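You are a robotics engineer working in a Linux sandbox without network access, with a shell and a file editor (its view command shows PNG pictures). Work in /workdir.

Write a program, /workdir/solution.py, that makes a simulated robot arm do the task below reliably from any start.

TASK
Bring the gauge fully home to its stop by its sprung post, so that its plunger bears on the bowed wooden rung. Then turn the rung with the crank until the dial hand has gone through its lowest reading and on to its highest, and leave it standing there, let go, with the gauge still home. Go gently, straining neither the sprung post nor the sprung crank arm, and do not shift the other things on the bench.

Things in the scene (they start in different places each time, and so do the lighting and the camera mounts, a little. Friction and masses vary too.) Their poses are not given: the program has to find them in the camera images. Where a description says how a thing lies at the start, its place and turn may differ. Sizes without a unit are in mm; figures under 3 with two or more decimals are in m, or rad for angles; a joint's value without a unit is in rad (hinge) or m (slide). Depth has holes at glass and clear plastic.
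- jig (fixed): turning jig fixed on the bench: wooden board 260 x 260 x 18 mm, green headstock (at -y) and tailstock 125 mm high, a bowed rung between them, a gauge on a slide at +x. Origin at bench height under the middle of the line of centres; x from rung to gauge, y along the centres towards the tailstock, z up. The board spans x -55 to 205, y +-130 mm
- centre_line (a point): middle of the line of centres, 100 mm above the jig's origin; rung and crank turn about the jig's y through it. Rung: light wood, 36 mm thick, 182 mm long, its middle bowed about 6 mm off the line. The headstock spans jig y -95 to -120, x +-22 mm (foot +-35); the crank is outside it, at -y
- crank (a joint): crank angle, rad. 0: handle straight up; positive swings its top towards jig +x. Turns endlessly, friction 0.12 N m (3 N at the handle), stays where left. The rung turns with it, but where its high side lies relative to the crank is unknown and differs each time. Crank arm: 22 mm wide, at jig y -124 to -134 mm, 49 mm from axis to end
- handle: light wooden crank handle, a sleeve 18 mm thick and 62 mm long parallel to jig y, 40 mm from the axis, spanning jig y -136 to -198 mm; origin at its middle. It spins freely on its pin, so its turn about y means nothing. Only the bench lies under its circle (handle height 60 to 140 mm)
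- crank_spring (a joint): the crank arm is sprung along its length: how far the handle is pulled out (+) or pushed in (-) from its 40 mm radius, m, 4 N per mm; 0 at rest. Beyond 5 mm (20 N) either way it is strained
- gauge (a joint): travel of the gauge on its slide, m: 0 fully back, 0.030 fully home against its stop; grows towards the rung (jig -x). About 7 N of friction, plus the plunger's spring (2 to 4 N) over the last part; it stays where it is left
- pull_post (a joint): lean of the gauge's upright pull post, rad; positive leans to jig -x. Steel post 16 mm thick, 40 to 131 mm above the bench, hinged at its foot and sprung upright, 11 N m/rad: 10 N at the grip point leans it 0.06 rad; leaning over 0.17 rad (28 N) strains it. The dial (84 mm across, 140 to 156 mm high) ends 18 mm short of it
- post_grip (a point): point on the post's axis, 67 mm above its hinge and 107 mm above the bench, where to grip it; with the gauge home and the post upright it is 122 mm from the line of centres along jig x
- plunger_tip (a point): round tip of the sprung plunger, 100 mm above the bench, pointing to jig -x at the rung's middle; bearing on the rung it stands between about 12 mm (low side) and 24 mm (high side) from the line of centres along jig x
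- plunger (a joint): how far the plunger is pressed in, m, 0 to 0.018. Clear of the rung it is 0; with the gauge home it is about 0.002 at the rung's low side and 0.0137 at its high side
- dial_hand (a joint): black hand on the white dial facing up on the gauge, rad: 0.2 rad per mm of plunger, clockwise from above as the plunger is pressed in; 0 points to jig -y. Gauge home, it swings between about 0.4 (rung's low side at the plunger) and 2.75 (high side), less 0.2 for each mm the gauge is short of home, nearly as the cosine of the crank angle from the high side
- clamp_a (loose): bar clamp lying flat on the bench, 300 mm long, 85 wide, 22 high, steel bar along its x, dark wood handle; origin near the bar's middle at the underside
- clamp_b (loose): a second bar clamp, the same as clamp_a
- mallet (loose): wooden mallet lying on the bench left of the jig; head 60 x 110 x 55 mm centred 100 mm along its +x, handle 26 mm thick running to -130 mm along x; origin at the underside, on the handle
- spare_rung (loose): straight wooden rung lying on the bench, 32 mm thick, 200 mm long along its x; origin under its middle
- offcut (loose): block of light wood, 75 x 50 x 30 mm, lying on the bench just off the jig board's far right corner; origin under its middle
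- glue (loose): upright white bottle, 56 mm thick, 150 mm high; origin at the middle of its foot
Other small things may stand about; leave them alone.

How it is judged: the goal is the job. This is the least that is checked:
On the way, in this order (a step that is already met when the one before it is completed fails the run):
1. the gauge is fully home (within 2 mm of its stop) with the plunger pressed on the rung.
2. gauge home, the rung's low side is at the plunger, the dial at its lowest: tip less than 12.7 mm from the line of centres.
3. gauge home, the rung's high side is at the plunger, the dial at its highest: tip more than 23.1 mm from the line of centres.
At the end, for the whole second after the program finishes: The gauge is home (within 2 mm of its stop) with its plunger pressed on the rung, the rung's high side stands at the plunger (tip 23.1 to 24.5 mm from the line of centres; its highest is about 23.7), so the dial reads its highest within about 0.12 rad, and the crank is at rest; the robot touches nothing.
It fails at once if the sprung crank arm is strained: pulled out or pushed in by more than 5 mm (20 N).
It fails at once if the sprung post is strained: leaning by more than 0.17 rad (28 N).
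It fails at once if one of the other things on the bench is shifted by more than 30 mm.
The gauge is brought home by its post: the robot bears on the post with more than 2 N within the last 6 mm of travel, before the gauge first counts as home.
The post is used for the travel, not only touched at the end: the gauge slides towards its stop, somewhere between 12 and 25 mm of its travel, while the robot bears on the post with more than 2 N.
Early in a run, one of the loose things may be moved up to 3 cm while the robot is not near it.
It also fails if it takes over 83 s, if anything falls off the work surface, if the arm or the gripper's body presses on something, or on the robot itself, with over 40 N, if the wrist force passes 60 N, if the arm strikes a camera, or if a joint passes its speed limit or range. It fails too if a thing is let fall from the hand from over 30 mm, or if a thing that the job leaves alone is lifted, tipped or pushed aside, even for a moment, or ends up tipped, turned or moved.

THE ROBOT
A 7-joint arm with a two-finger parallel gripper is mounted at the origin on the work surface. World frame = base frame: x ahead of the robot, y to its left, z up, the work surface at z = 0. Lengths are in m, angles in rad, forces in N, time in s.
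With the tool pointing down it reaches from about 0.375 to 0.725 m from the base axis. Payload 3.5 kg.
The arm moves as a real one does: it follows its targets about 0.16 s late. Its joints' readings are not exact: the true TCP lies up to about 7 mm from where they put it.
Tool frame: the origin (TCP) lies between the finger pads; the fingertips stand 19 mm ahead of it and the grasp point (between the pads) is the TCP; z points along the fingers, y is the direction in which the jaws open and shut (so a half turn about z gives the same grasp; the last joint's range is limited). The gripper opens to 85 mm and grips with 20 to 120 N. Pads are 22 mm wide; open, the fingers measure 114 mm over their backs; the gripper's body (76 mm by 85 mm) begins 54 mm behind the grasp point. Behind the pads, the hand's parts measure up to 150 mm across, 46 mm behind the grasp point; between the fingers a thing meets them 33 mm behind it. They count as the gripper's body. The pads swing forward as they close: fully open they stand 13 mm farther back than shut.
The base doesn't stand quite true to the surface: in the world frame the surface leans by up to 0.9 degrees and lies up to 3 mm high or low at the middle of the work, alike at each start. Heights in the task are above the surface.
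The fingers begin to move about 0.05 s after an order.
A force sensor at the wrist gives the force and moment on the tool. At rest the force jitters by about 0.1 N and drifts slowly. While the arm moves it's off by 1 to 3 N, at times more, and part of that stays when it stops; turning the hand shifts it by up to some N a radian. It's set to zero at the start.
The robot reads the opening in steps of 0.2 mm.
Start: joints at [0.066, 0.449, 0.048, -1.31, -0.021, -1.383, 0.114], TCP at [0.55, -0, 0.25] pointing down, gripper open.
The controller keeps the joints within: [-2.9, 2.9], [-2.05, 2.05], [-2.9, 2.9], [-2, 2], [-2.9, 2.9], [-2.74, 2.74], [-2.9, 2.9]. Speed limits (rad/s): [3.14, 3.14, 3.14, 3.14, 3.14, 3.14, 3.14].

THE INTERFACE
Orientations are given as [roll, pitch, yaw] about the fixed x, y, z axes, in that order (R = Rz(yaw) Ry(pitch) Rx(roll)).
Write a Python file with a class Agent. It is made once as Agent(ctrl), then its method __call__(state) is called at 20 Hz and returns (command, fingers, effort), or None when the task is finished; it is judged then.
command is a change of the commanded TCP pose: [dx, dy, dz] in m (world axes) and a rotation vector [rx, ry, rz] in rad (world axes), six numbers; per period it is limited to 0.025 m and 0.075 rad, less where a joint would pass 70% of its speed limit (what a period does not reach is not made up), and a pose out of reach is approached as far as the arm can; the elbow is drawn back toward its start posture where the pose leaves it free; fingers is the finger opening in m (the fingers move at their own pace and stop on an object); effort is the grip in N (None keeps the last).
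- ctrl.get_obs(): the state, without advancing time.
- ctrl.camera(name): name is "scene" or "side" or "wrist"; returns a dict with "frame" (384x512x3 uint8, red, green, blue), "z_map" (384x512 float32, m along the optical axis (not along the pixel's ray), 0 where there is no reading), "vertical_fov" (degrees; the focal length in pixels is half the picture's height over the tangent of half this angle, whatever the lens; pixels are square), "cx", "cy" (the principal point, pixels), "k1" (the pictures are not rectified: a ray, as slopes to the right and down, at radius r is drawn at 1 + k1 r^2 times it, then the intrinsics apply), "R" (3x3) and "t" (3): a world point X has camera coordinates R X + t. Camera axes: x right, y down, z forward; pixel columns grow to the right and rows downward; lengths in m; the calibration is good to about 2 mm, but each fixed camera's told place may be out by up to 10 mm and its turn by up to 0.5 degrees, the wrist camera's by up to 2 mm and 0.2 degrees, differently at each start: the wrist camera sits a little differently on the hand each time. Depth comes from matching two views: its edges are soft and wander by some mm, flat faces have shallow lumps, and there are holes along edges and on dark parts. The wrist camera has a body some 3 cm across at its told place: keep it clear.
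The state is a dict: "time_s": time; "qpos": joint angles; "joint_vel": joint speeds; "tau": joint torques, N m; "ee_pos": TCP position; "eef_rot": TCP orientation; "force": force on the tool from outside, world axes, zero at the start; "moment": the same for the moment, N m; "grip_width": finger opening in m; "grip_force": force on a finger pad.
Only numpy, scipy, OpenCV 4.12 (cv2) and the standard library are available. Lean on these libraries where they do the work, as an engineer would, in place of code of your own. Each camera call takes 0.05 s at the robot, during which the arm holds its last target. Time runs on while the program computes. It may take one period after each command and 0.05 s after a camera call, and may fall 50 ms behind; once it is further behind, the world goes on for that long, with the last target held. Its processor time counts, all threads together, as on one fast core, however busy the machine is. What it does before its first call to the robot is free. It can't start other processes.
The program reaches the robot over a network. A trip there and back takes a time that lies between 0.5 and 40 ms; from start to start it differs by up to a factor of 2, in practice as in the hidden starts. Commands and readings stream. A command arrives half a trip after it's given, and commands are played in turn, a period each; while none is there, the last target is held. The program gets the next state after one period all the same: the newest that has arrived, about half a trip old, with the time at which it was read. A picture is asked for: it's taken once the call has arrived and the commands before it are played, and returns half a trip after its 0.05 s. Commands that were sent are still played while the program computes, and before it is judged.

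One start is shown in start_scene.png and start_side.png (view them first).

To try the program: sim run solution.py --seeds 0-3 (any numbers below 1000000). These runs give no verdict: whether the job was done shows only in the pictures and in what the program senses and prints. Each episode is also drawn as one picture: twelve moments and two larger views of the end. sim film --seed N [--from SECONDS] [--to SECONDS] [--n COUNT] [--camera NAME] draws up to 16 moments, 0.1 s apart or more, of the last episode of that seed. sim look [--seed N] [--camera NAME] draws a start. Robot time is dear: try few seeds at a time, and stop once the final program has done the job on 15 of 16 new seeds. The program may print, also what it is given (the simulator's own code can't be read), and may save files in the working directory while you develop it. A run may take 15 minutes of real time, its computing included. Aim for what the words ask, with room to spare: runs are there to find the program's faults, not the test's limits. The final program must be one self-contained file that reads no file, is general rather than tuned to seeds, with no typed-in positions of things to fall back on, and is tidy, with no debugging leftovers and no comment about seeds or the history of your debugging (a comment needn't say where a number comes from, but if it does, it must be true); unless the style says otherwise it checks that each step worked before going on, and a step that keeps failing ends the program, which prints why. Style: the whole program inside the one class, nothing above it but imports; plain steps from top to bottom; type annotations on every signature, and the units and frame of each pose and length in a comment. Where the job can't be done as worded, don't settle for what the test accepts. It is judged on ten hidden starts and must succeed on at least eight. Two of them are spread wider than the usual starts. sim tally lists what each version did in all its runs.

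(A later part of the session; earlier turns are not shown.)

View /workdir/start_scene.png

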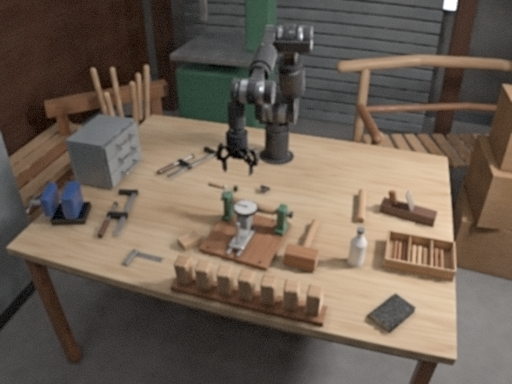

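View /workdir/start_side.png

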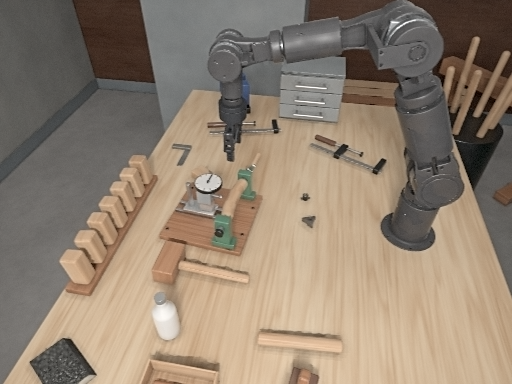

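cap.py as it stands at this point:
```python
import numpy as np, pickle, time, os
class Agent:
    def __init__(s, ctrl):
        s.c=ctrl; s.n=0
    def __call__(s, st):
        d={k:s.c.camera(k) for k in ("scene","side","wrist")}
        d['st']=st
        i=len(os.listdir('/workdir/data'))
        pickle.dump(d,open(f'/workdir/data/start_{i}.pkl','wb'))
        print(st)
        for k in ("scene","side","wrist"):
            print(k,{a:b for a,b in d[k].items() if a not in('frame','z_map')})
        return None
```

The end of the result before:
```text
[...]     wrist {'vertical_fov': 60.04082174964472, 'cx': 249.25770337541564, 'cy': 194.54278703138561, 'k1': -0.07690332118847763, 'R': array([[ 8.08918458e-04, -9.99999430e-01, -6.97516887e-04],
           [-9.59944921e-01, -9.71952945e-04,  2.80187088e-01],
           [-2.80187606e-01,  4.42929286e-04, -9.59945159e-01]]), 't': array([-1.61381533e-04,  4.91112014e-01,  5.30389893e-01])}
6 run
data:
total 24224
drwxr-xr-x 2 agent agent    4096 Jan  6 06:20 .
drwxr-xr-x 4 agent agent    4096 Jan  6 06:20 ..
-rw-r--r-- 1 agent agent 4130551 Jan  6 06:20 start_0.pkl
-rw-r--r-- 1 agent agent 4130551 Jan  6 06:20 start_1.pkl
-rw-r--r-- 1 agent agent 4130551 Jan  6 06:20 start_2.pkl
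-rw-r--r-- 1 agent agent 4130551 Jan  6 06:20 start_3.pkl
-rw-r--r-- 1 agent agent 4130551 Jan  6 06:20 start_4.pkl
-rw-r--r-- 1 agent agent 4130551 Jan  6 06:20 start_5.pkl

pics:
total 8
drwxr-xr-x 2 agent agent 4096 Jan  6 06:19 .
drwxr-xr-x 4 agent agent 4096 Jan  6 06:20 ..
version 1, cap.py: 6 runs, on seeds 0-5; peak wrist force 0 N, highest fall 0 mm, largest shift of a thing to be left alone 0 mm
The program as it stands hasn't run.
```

```bash
cd /workdir; cat > v.py <<'E'
import pickle,cv2,numpy as np
def dz(z):
    v=z[z>0]; lo,hi=np.percentile(v,[1,99]); im=cv2.applyColorMap(np.clip((z-lo)/(hi-lo)*255,0,255).astype(np.uint8),cv2.COLORMAP_TURBO); im[z==0]=0; return im
if __name__=="__main__":
  D=[pickle.load(open(f'data/start_{i}.pkl','rb')) for i in range(6)]
  for k in ('wrist','side','scene'):
    ims=[d[k]['frame'][...,::-1] for d in D]
    cv2.imwrite(f'pics/{k}.png',np.vstack([np.hstack(ims[:3]),np.hstack(ims[3:])]))
  cv2.imwrite('pics/z.png',np.hstack([dz(D[0][k]['z_map']) for k in ('wrist','side','scene')]))
E
python3 v.py
```

View /workdir/pics/wrist.png

View /workdir/pics/side.png

View /workdir/pics/z.png

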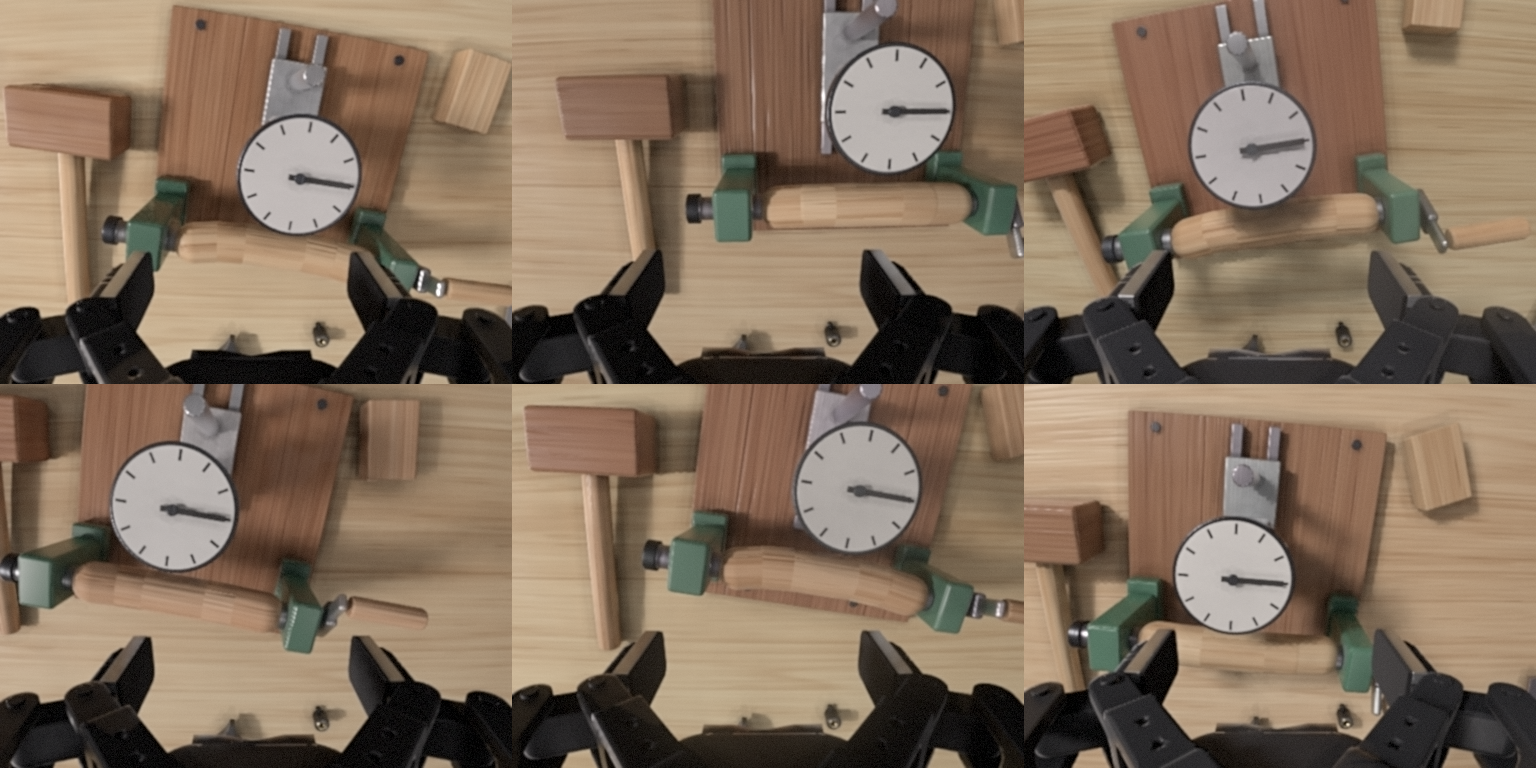

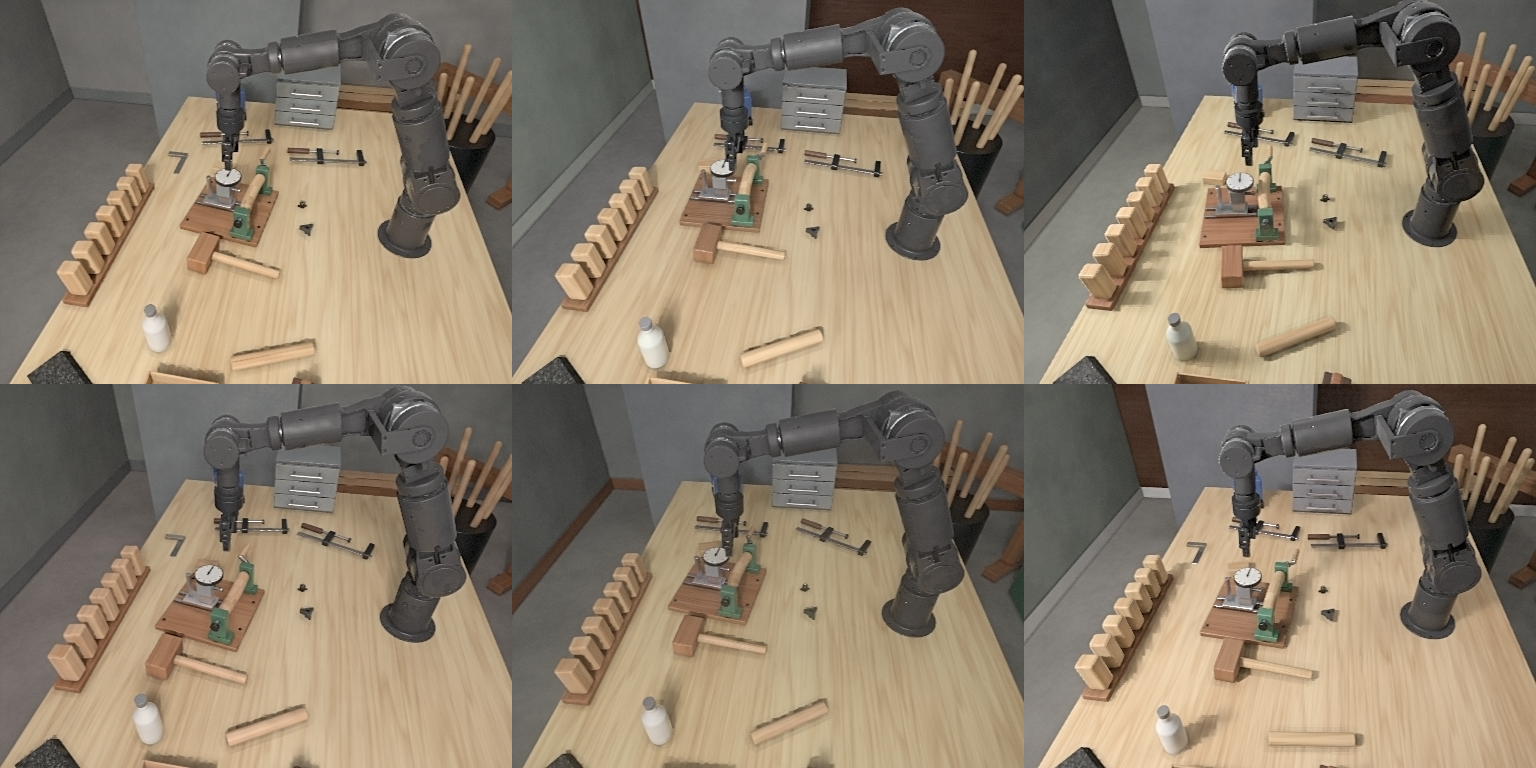

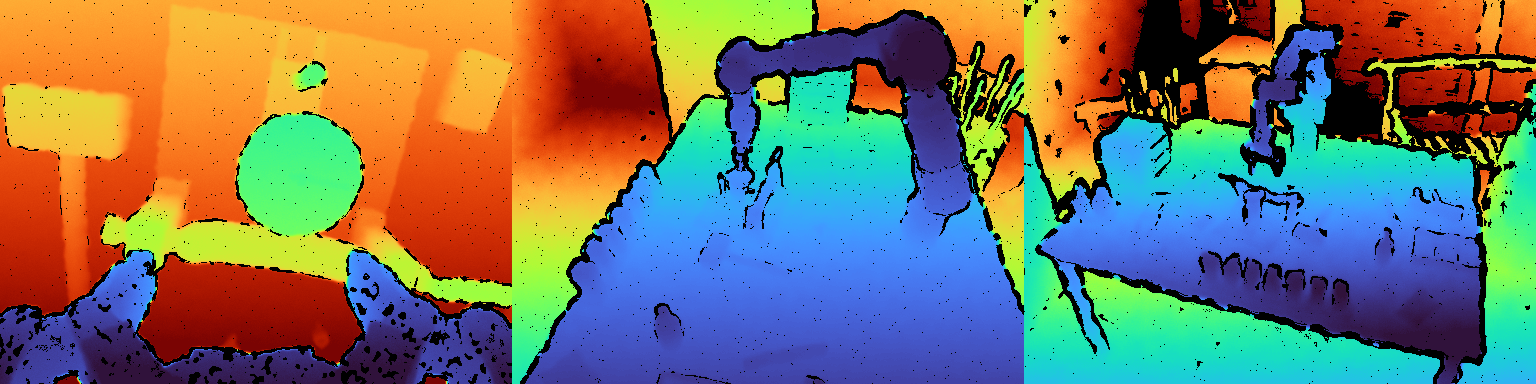

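```bash
cd /workdir; cat > g.py <<'E'
import pickle,cv2,numpy as np
def cloud(c):
    h,w=c['z_map'].shape; f=h/2/np.tan(np.radians(c['vertical_fov'])/2)
    u,v=np.meshgrid(np.arange(w),np.arange(h)); d=np.stack([(u-c['cx'])/f,(v-c['cy'])/f],-1); r=d.copy()
    for _ in range(8): r=d/(1+c['k1']*(r**2).sum(-1,keepdims=True))
    P=np.dstack([r,np.ones((h,w))])*c['z_map'][...,None]
    return (P-c['t'])@c['R']
def plane(P,ok):
    Q=P[ok&(abs(P[...,2])<0.012)]
    for tol in (0.006,0.003,0.002,0.002):
        A=np.c_[Q[:,:2],np.ones(len(Q))]; p=np.linalg.lstsq(A,Q[:,2],rcond=None)[0]; r=Q[:,2]-A@p; Q=Q[abs(r)<tol]
    return p,r.std()
if __name__=="__main__":
  out=[]
  for i in range(6):
    c=pickle.load(open(f'data/start_{i}.pkl','rb'))['wrist']; P=cloud(c); ok=c['z_map']>0
    p,s=plane(P,ok); H=P[...,2]-P[...,:2]@p[:2]-p[2]
    hsv=cv2.cvtColor(c['frame'],cv2.COLOR_RGB2HSV)
    g=ok&(hsv[...,0]>45)&(hsv[...,0]<95)&(hsv[...,1]>60)&(hsv[...,2]>40)
    d=ok&(H>0.145)&(H<0.165)&(hsv[...,2]>140)
    print(i,p,s,p@[.6,0,1],'board',np.median(H[ok&(H>.012)&(H<.024)]),'green',np.median(H[g&(H>.12)]),'dial',np.median(H[d]),P[d].mean(0))
    S=1500; im=np.zeros((600,750,3),np.uint8); hm=im.copy()
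    o=np.argsort(H[ok]); Q=P[ok][o]; col=c['frame'][ok][o][:,::-1]; hh=cv2.applyColorMap(np.clip(H[ok][o]/.16*255,0,255).astype(np.uint8),cv2.COLORMAP_TURBO)[:,0]
    r=((0.82-Q[:,0])*S).astype(int); cc=((0.25-Q[:,1])*S).astype(int); m=(r>=0)&(r<599)&(cc>=0)&(cc<749)&(H[ok][o]<.2)
    for a in (0,1):
      for b in (0,1): im[r[m]+a,cc[m]+b]=col[m]; hm[r[m]+a,cc[m]+b]=hh[m]
    out.append(np.hstack([im,hm]))
  cv2.imwrite('pics/top.png',np.vstack([out[2],out[3]]))
E
python3 g.py
```

View /workdir/pics/top.png

```text
0 [-0.00580079 -0.00434113  0.00886891] 0.0007934990921527417 0.0053884330623306925 board 0.01791609288805467 green 0.12472563931775117 dial 0.15159056858950568 [ 0.56412873 -0.04171675  0.15709383]
1 [-0.00680435 -0.00105453  0.00953308] 0.0007838263749918313 0.005450472051593784 board 0.017995156131862984 green 0.12471845256673225 dial 0.15212931855546294 [ 0.61377954 -0.08187395  0.15756944]
2 [-0.00689341 -0.00183505  0.00936683] 0.0007875968552626672 0.005230785913018243 board 0.017959719621441866 green 0.12486156153137012 dial 0.15198555175103332 [0.58949922 0.01380536 0.15721218]
3 [-6.53782239e-03  4.89230605e-05  9.62105797e-03] 0.0007815480057870188 0.005698364538348937 board 0.018024842238813087 green 0.12135738318103537 dial 0.15191065997965952 [0.60461826 0.04950904 0.15758377]
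4 [-0.00681084 -0.00189842  0.00600202] 0.0007867392936100051 0.0019155183309347767 board 0.01806989364164566 green nan dial 0.15258951840749665 [ 0.61484144 -0.06246164  0.1544423 ]
5 [-0.00596239 -0.00287974  0.00763141] 0.0007907415573469102 0.004053974752138671 board 0.01800506418388916 green 0.12469317811041242 dial 0.15200828093145546 [0.55858936 0.02796666 0.15623096]
numpy/_core/fromnumeric.py:3860: RuntimeWarning: Mean of empty slice.
  return _methods._mean(a, axis=axis, dtype=dtype,
numpy/_core/_methods.py:144: RuntimeWarning: invalid value encountered in scalar divide
  ret = ret.dtype.type(ret / rcount)
```

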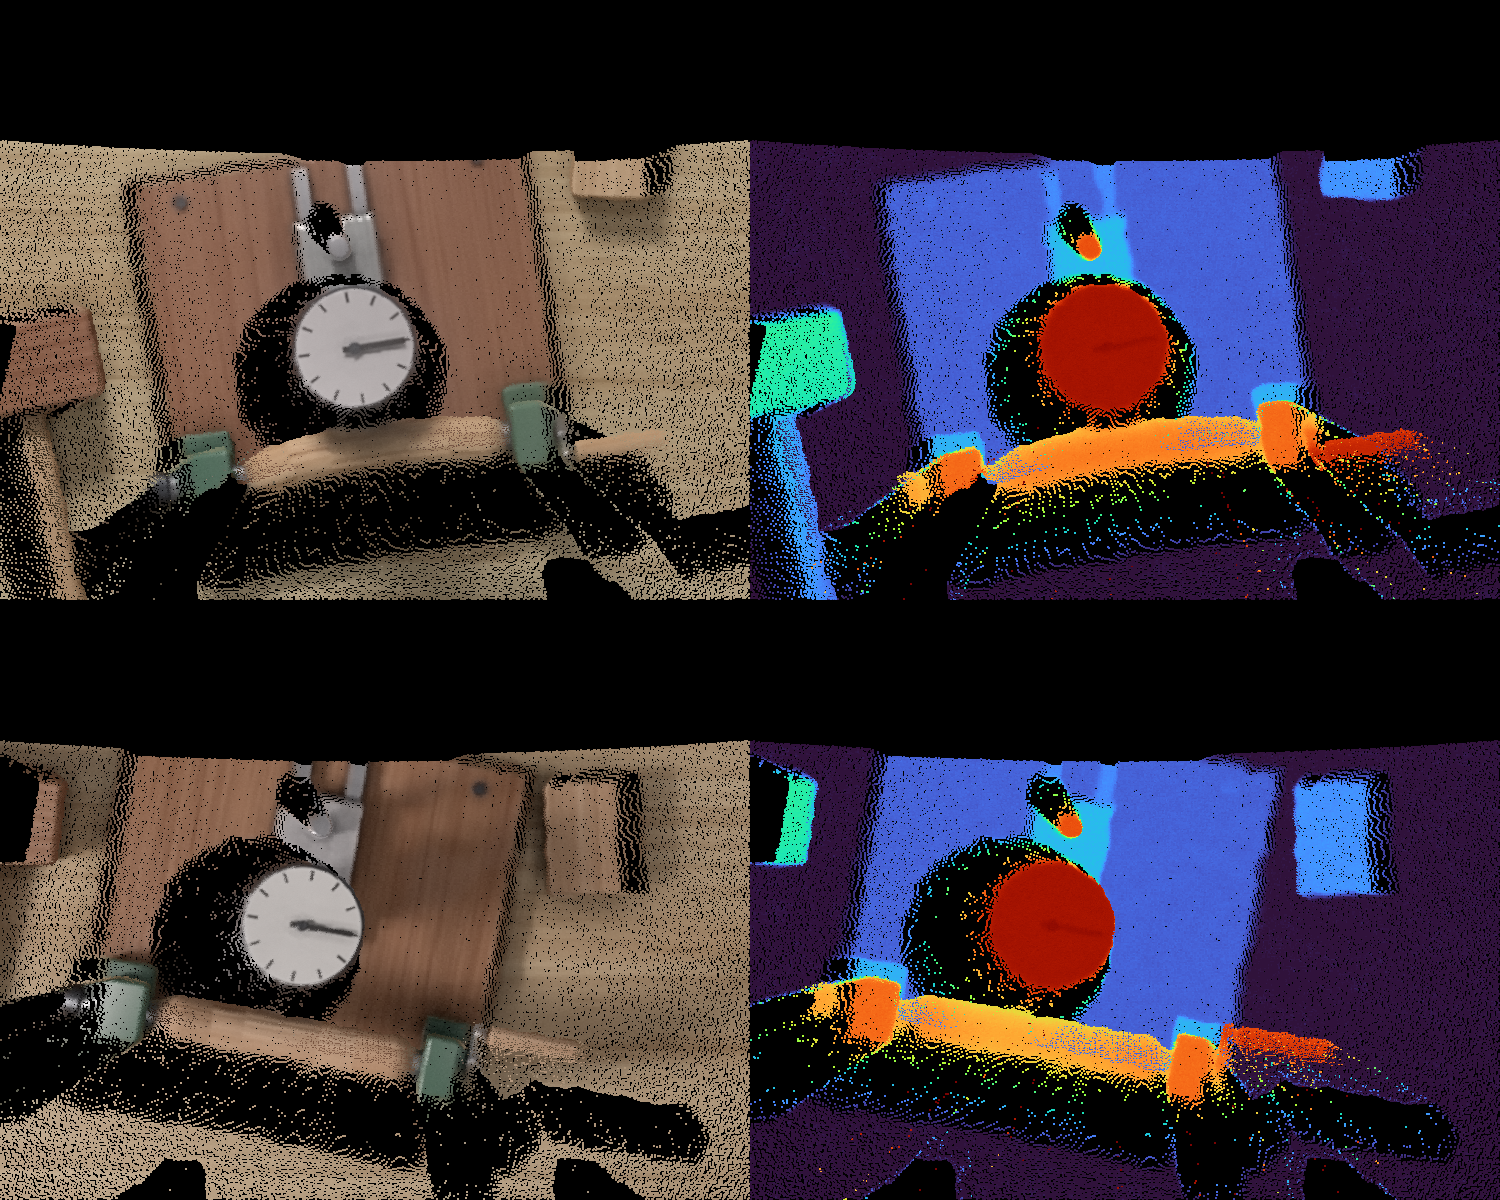

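```bash
cd /workdir; cat > c.py <<'E'
from g import *
def coarse(cams,dbg=False):
    G=[];Dl=[]
    for c in cams:
        P=cloud(c); f=c['frame'].astype(np.float32); 
        ok=(c['z_map']>0)&(P[...,0]>.25)&(np.hypot(P[...,0],P[...,1])<.9)
        g=(f[...,1]>1.12*f[...,0]+3)&(f[...,1]>1.04*f[...,2])
        G.append(P[ok&g&(P[...,2]>.05)&(P[...,2]<.145)][:,:2]); Dl.append(P[ok&(abs(P[...,2]-.153)<.015)&(f.min(-1)>110)][:,:2])
        if dbg: print(len(G[-1]),len(Dl[-1]))
    G=np.vstack(G); Dl=np.vstack(Dl)
    cell=np.unique(np.round(G/.004),axis=0)*.004
    from scipy.spatial import cKDTree
    T=cKDTree(cell); n=T.query_ball_point(cell,.025,return_length=True)
    a=cell[n.argmax()]; a=cell[T.query_ball_point(a,.04)].mean(0)
    b=cell[np.argmax(n*(abs(np.linalg.norm(cell-a,axis=1)-.215)<.03))]; b=cell[T.query_ball_point(b,.04)].mean(0)
    o=(a+b)/2; y=(a-b)/np.linalg.norm(a-b); x=np.array([y[1],-y[0]])
    s=[(np.linalg.norm(Dl-(o+k*.075*x),axis=1)<.04).sum() for k in (1,-1)]
    if s[1]>s[0]: x=-x
    return o,np.arctan2(x[1],x[0]),np.linalg.norm(a-b),s
if __name__=="__main__":
  for i in range(6):
    d=pickle.load(open(f'data/start_{i}.pkl','rb'))
    print(coarse([d[k] for k in('scene','side','wrist')],True))
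E
python3 c.py
cat > cap2.py <<'E'
import numpy as np, pickle, os, sys
sys.path.insert(0,'/workdir')
from scipy.spatial.transform import Rotation as Ro
E
sed -n '1,6p' g.py >> cap2.py; sed -n '7p' g.py >> cap2.py;  sed -n '2,/return o,/p' c.py >> cap2.py; cat >> cap2.py <<'E'
class Agent:
    def __init__(s,c): s.c=c; s.g=s.run()
    def __call__(s,st): s.st=st; return next(s.g,None)
    def move(s,p,R,T,w=.085):
        dp=p-s.st['ee_pos']; dr=(R*Ro.from_euler('xyz',s.st['eef_rot']).inv()).as_rotvec()
        n=int(T*20); u=np.diff(.5-.5*np.cos(np.linspace(0,np.pi,n+1)))
        for k in u: yield np.r_[dp*k,dr*k],w,None
        for k in range(14):
            yield np.zeros(6),w,None
            if k%3==0: print(k,np.round((s.st['ee_pos']-p)*1e3,2),np.round(s.st['force'],2))
        print(s.st['qpos'])
    def run(s):
        o,yaw,_,_=coarse([s.c.camera(k) for k in('scene','side','wrist')]); Z=Ro.from_euler('z',yaw); o=np.r_[o,0]
        D={'o':o,'yaw':yaw}
        for name,p,a in (('survey',(.02,-.02,.30),0),('crank',(0,-.165,.21),-np.pi/2)):
            yield from s.move(o+Z.apply(p),Ro.from_euler('xyz',[np.pi,0,yaw+a]),1.2 if a==0 else 2)
            D[name]=s.c.camera('wrist'); D[name+'_st']=s.st
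        D['side']=s.c.camera('side')
        i=len([f for f in os.listdir('/workdir/data') if f.startswith('look')])
        pickle.dump(D,open(f'/workdir/data/look_{i}.pkl','wb')); print(i,o,yaw)
E
head -14 cap2.py; sim run cap2.py --seeds 4-9
```

```text
70 96
253 541
1743 10834
(array([ 0.49948634, -0.00984062]), np.float64(-0.15209726891205252), np.float64(0.21322478109583481), [np.int64(8652), np.int64(0)])
90 273
322 588
4093 11346
(array([ 0.53443804, -0.07917928]), np.float64(0.013314504282999566), np.float64(0.21935578948990792), [np.int64(10655), np.int64(0)])
218 186
180 411
2677 11623
(array([0.52143497, 0.00385922]), np.float64(0.1608144190585351), np.float64(0.21575224145773378), [np.int64(10200), np.int64(0)])
28 358
297 596
1657 12005
(array([0.52736648, 0.06770864]), np.float64(-0.17946595206045943), np.float64(0.21746311293681267), [np.int64(10811), np.int64(4)])
20 284
182 488
3164 11390
(array([ 0.54003108, -0.0471188 ]), np.float64(-0.1613415022090684), np.float64(0.2163618424783122), [np.int64(11197), np.int64(4)])
200 234
254 529
3771 9723
(array([0.48187681, 0.0361262 ]), np.float64(-0.09127371142523007), np.float64(0.21918345376233), [np.int64(9913), np.int64(0)])
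import numpy as np, pickle, os, sys
sys.path.insert(0,'/workdir')
from scipy.spatial.transform import Rotation as Ro
import pickle,cv2,numpy as np
def cloud(c):
    h,w=c['z_map'].shape; f=h/2/np.tan(np.radians(c['vertical_fov'])/2)
    u,v=np.meshgrid(np.arange(w),np.arange(h)); d=np.stack([(u-c['cx'])/f,(v-c['cy'])/f],-1); r=d.copy()
    for _ in range(8): r=d/(1+c['k1']*(r**2).sum(-1,keepdims=True))
    P=np.dstack([r,np.ones((h,w))])*c['z_map'][...,None]
    return (P-c['t'])@c['R']
def coarse(cams,dbg=False):
    G=[];Dl=[]
    for c in cams:
        P=cloud(c); f=c['frame'].astype(np.float32); 
seed 4: ran (6.28 s, 0.07 s of it while the program computed)
  peaks (forces smoothed over 0.04 s; joint_speed as a share of its limit): {'wrist_N': 0.76, 'joint_speed': 0.31}
  printed:
    0 [ 0.2  -0.1  -0.39] [ 0.07  0.14 -0.23]
    3 [ 0.46 -0.88  0.77] [-0.08  0.11 -0.15]
    6 [ 0.73 -0.53  0.8 ] [ 0.15  0.04 -0.16]
    9 [ 0.98 -0.44  0.74] [-0.03  0.09 -0.04]
    12 [ 1.18 -0.45  0.7 ] [ 0.12  0.04 -0.03]
    [-0.05476381  0.4648123   0.04169865 -1.14905176 -0.01977751 -1.52574689
      0.14515856]
    0 [-0.35  0.77  3.43] [1.12 0.66 0.07]
    3 [-0.6  -0.15  1.31] [0.63 0.92 0.03]
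    6 [-0.59 -0.05 -0.67] [ 0.82  1.15 -0.14]
    9 [-0.52  0.02 -0.8 ] [ 0.62  1.26 -0.04]
    12 [-0.44  0.01 -0.2 ] [0.75 1.04 0.2 ]
    [-0.19294579  0.53069019 -0.15511001 -1.3202316   0.08085339 -1.29764909
      1.38326397]
    1 [ 0.54003108 -0.0471188   0.        ] -0.1613415022090684
seed 5: ran (6.34 s, 0.12 s of it while the program computed)
  peaks (forces smoothed over 0.04 s; joint_speed as a share of its limit): {'wrist_N': 0.47, 'joint_speed': 0.3}
  printed:
    0 [ 2.05  0.19 -0.38] [ 0.23 -0.4   0.22]
    3 [ 0.92 -0.07  0.76] [ 0.25 -0.31  0.06]
    6 [ 0.79 -0.18  0.89] [ 0.17 -0.38  0.16]
    9 [ 0.77 -0.27  0.96] [ 0.17 -0.42 -0.03]
    12 [ 0.74 -0.33  0.98] [ 0.26 -0.17 -0.1 ]
    [ 0.12372648  0.31402164  0.01752682 -1.36582035 -0.00695537 -1.45954205
      0.23256195]
    0 [-0.26 -0.37  2.74] [ 0.82 -0.61  0.12]
    3 [-0.34 -0.95  0.97] [ 1.25 -0.51  0.46]
    6 [-0.17 -0.46 -0.46] [ 1.11 -0.66  0.38]
    9 [-0.06 -0.2  -0.96] [ 1.13 -0.37  0.34]
    12 [ 0.05 -0.14 -0.45] [ 0.88 -0.49  0.06]
    [-0.00454458  0.37975755 -0.20464788 -1.55188143  0.07991258 -1.21893203
      1.43985612]
    0 [0.48187681 0.0361262  0.        ] -0.09127371142523007
seed 6: ran (6.59 s, 0.35 s of it while the program computed)
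  peaks (forces smoothed over 0.04 s; joint_speed as a share of its limit): {'wrist_N': 0.76, 'joint_speed': 0.3}
  printed:
    0 [ 1.41  0.87 -0.72] [-0.48 -0.24 -0.12]
    3 [ 0.67 -0.6   0.68] [-0.58  0.16 -0.18]
    6 [ 0.51 -1.05  0.96] [-0.43  0.07 -0.37]
    9 [ 0.69 -0.61  1.05] [-0.26  0.23 -0.26]
    12 [ 0.86 -0.4   1.19] [-0.45  0.15 -0.38]
    [-0.04949977  0.36160656  0.01058246 -1.29974468 -0.00402703 -1.4771275
      0.0192096 ]
    0 [0.1  0.72 2.96] [-0.28 -1.73  0.37]
    3 [-0.15 -0.23  0.88] [ 0.02 -1.16  0.41]
    6 [-0.16 -0.11 -0.99] [-0.05 -0.75 -0.02]
    9 [-0.17 -0.06 -1.33] [-0.27 -1.04 -0.05]
    12 [-0.11 -0.08 -0.76] [-0.01 -1.09 -0.2 ]
    [-0.20562259  0.48402105 -0.17556224 -1.3968592   0.08525297 -1.26954723
      1.24217756]
    3 [ 0.49457092 -0.0541049   0.        ] -0.05801369034514365
seed 7: ran (6.33 s, 0.1 s of it while the program computed)
  peaks (forces smoothed over 0.04 s; joint_speed as a share of its limit): {'wrist_N': 0.64, 'joint_speed': 0.3}
  printed:
    0 [ 1.4  -0.64 -0.56] [0.09 0.01 0.58]
    3 [ 0.67 -1.68  0.76] [-0.22 -0.19  0.07]
    6 [ 0.59 -1.59  1.02] [-0.22 -0.28  0.07]
    9 [ 0.71 -1.05  1.13] [ 0.19  0.06 -0.37]
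    12 [ 0.87 -0.26  1.18] [-0.11 -0.17 -0.03]
    [ 0.01836875  0.36552553  0.01849528 -1.29385806 -0.0069625  -1.47921935
      0.13405982]
    0 [0.26 0.38 3.07] [ 0.04 -0.96 -0.3 ]
    3 [-0.17 -0.66  0.98] [-0.02 -0.77  0.08]
    6 [-0.18 -0.45 -0.8 ] [-0.22 -0.18  0.31]
    9 [-0.18 -0.32 -1.25] [-0.06 -0.2   0.38]
    12 [-0.1  -0.33 -0.69] [-0.32 -0.3   0.36]
    [-0.12358112  0.4538838  -0.18516899 -1.44323985  0.08494184 -1.25402723
      1.35116433]
    2 [ 0.50175224 -0.01570827  0.        ] -0.09737186594377464
seed 8: ran (6.32 s, 0.09 s of it while the program computed)
  peaks (forces smoothed over 0.04 s; joint_speed as a share of its limit): {'wrist_N': 0.79, 'joint_speed': 0.3}
  printed:
    0 [ 1.31 -4.32  0.43] [ 0.04  0.4  -0.07]
    3 [ 0.74 -0.86  2.13] [0.21 0.39 0.09]
    6 [ 0.82 -0.4   1.8 ] [0.36 0.64 0.4 ]
    9 [ 0.91 -0.65  1.38] [0.24 0.51 0.13]
    12 [ 0.88 -0.61  1.16] [ 0.19  0.5  -0.05]
    [ 0.29788039  0.41526365  0.11691795 -1.21837458 -0.0490456  -1.50794591
      0.26606309]
    0 [0.11 0.62 1.6 ] [ 0.06  1.63 -0.38]
    3 [-0.17 -0.55 -0.27] [-0.05  1.58  0.29]
    6 [-0.21 -0.2  -1.41] [-0.03  1.71  0.  ]
    9 [-0.12 -0.01 -0.83] [-0.11  1.63  0.28]
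    12 [-0.07  0.05 -0.38] [-0.17  1.68  0.16]
    [ 0.2073703   0.46658227 -0.14726652 -1.41748876  0.06963022 -1.26285913
      1.48321261]
    5 [0.50494863 0.16618706 0.        ] 0.14220682820560493
seed 9: ran (6.41 s, 0.18 s of it while the program computed)
  peaks (forces smoothed over 0.04 s; joint_speed as a share of its limit): {'wrist_N': 1.07, 'joint_speed': 0.3}
  printed:
    0 [ 2.41  1.87 -0.11] [ 0.34 -0.89 -0.41]
    3 [ 0.77 -0.45  0.86] [-0.3   0.06 -0.65]
    6 [ 0.5  -0.81  0.97] [ 0.02  0.05 -0.62]
    9 [ 0.34 -1.04  1.01] [-0.32 -0.24 -0.65]
    12 [ 0.52 -0.59  0.98] [-0.15 -0.07 -0.61]
    [-0.14023842  0.28045632 -0.02267743 -1.41237755  0.00680226 -1.44660286
     -0.2765045 ]
    0 [-1.74  1.19  1.09] [-0.71 -0.59 -0.07]
    3 [-0.55  0.22  0.1 ] [-1.12 -0.28 -0.31]
    6 [ 0.55 -0.18 -0.7 ] [-0.65 -0.56 -0.12]
    9 [ 0.89 -0.28 -0.43] [-0.71 -0.74 -0.05]
    12 [ 0.59 -0.16 -0.18] [-0.79 -0.59  0.08]
    [-0.32185626  0.49610821 -0.17064127 -1.37639756  0.0836926  -1.2765304
      0.9600732 ]
    4 [ 0.44375607 -0.11027274  0.        ] 0.11416419265519179
seed 4 drawn, picture: /workdir/pics/film_12_4.png
seed 5 drawn, picture: /workdir/pics/film_12_5.png
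seed 6 drawn, picture: /workdir/pics/film_12_6.png
seed 7 drawn, picture: /workdir/pics/film_12_7.png
seed 8 drawn, picture: /workdir/pics/film_12_8.png
seed 9 drawn, picture: /workdir/pics/film_12_9.png
6 run
```

```bash
cd /workdir; python3 - <<'E'
import pickle,cv2,numpy as np
D=[pickle.load(open(f'data/look_{i}.pkl','rb')) for i in range(6)]
ims=[d[k]['frame'][...,::-1] for k in ('survey','crank') for d in D]
cv2.imwrite('pics/a.png',np.vstack([np.hstack(ims[i:i+3]) for i in (0,3,6,9)]))
from c import coarse
ims=[]
for d in D:
    c=d['side']; f=192/np.tan(np.radians(c['vertical_fov'])/2); X=d['o']+[.084*np.cos(d['yaw']),.084*np.sin(d['yaw']),.155]; q=c['R']@X+c['t']; u,v=(q[:2]/q[2]*f+[c['cx'],c['cy']]).astype(int)
    ims.append(cv2.resize(c['frame'][v-30:v+30,u-30:u+30,::-1],None,fx=7,fy=7,interpolation=cv2.INTER_NEAREST))
cv2.imwrite('pics/b.png',np.vstack([np.hstack(ims[:3]),np.hstack(ims[3:])]))
E
```

View /workdir/pics/a.png

View /workdir/pics/b.png

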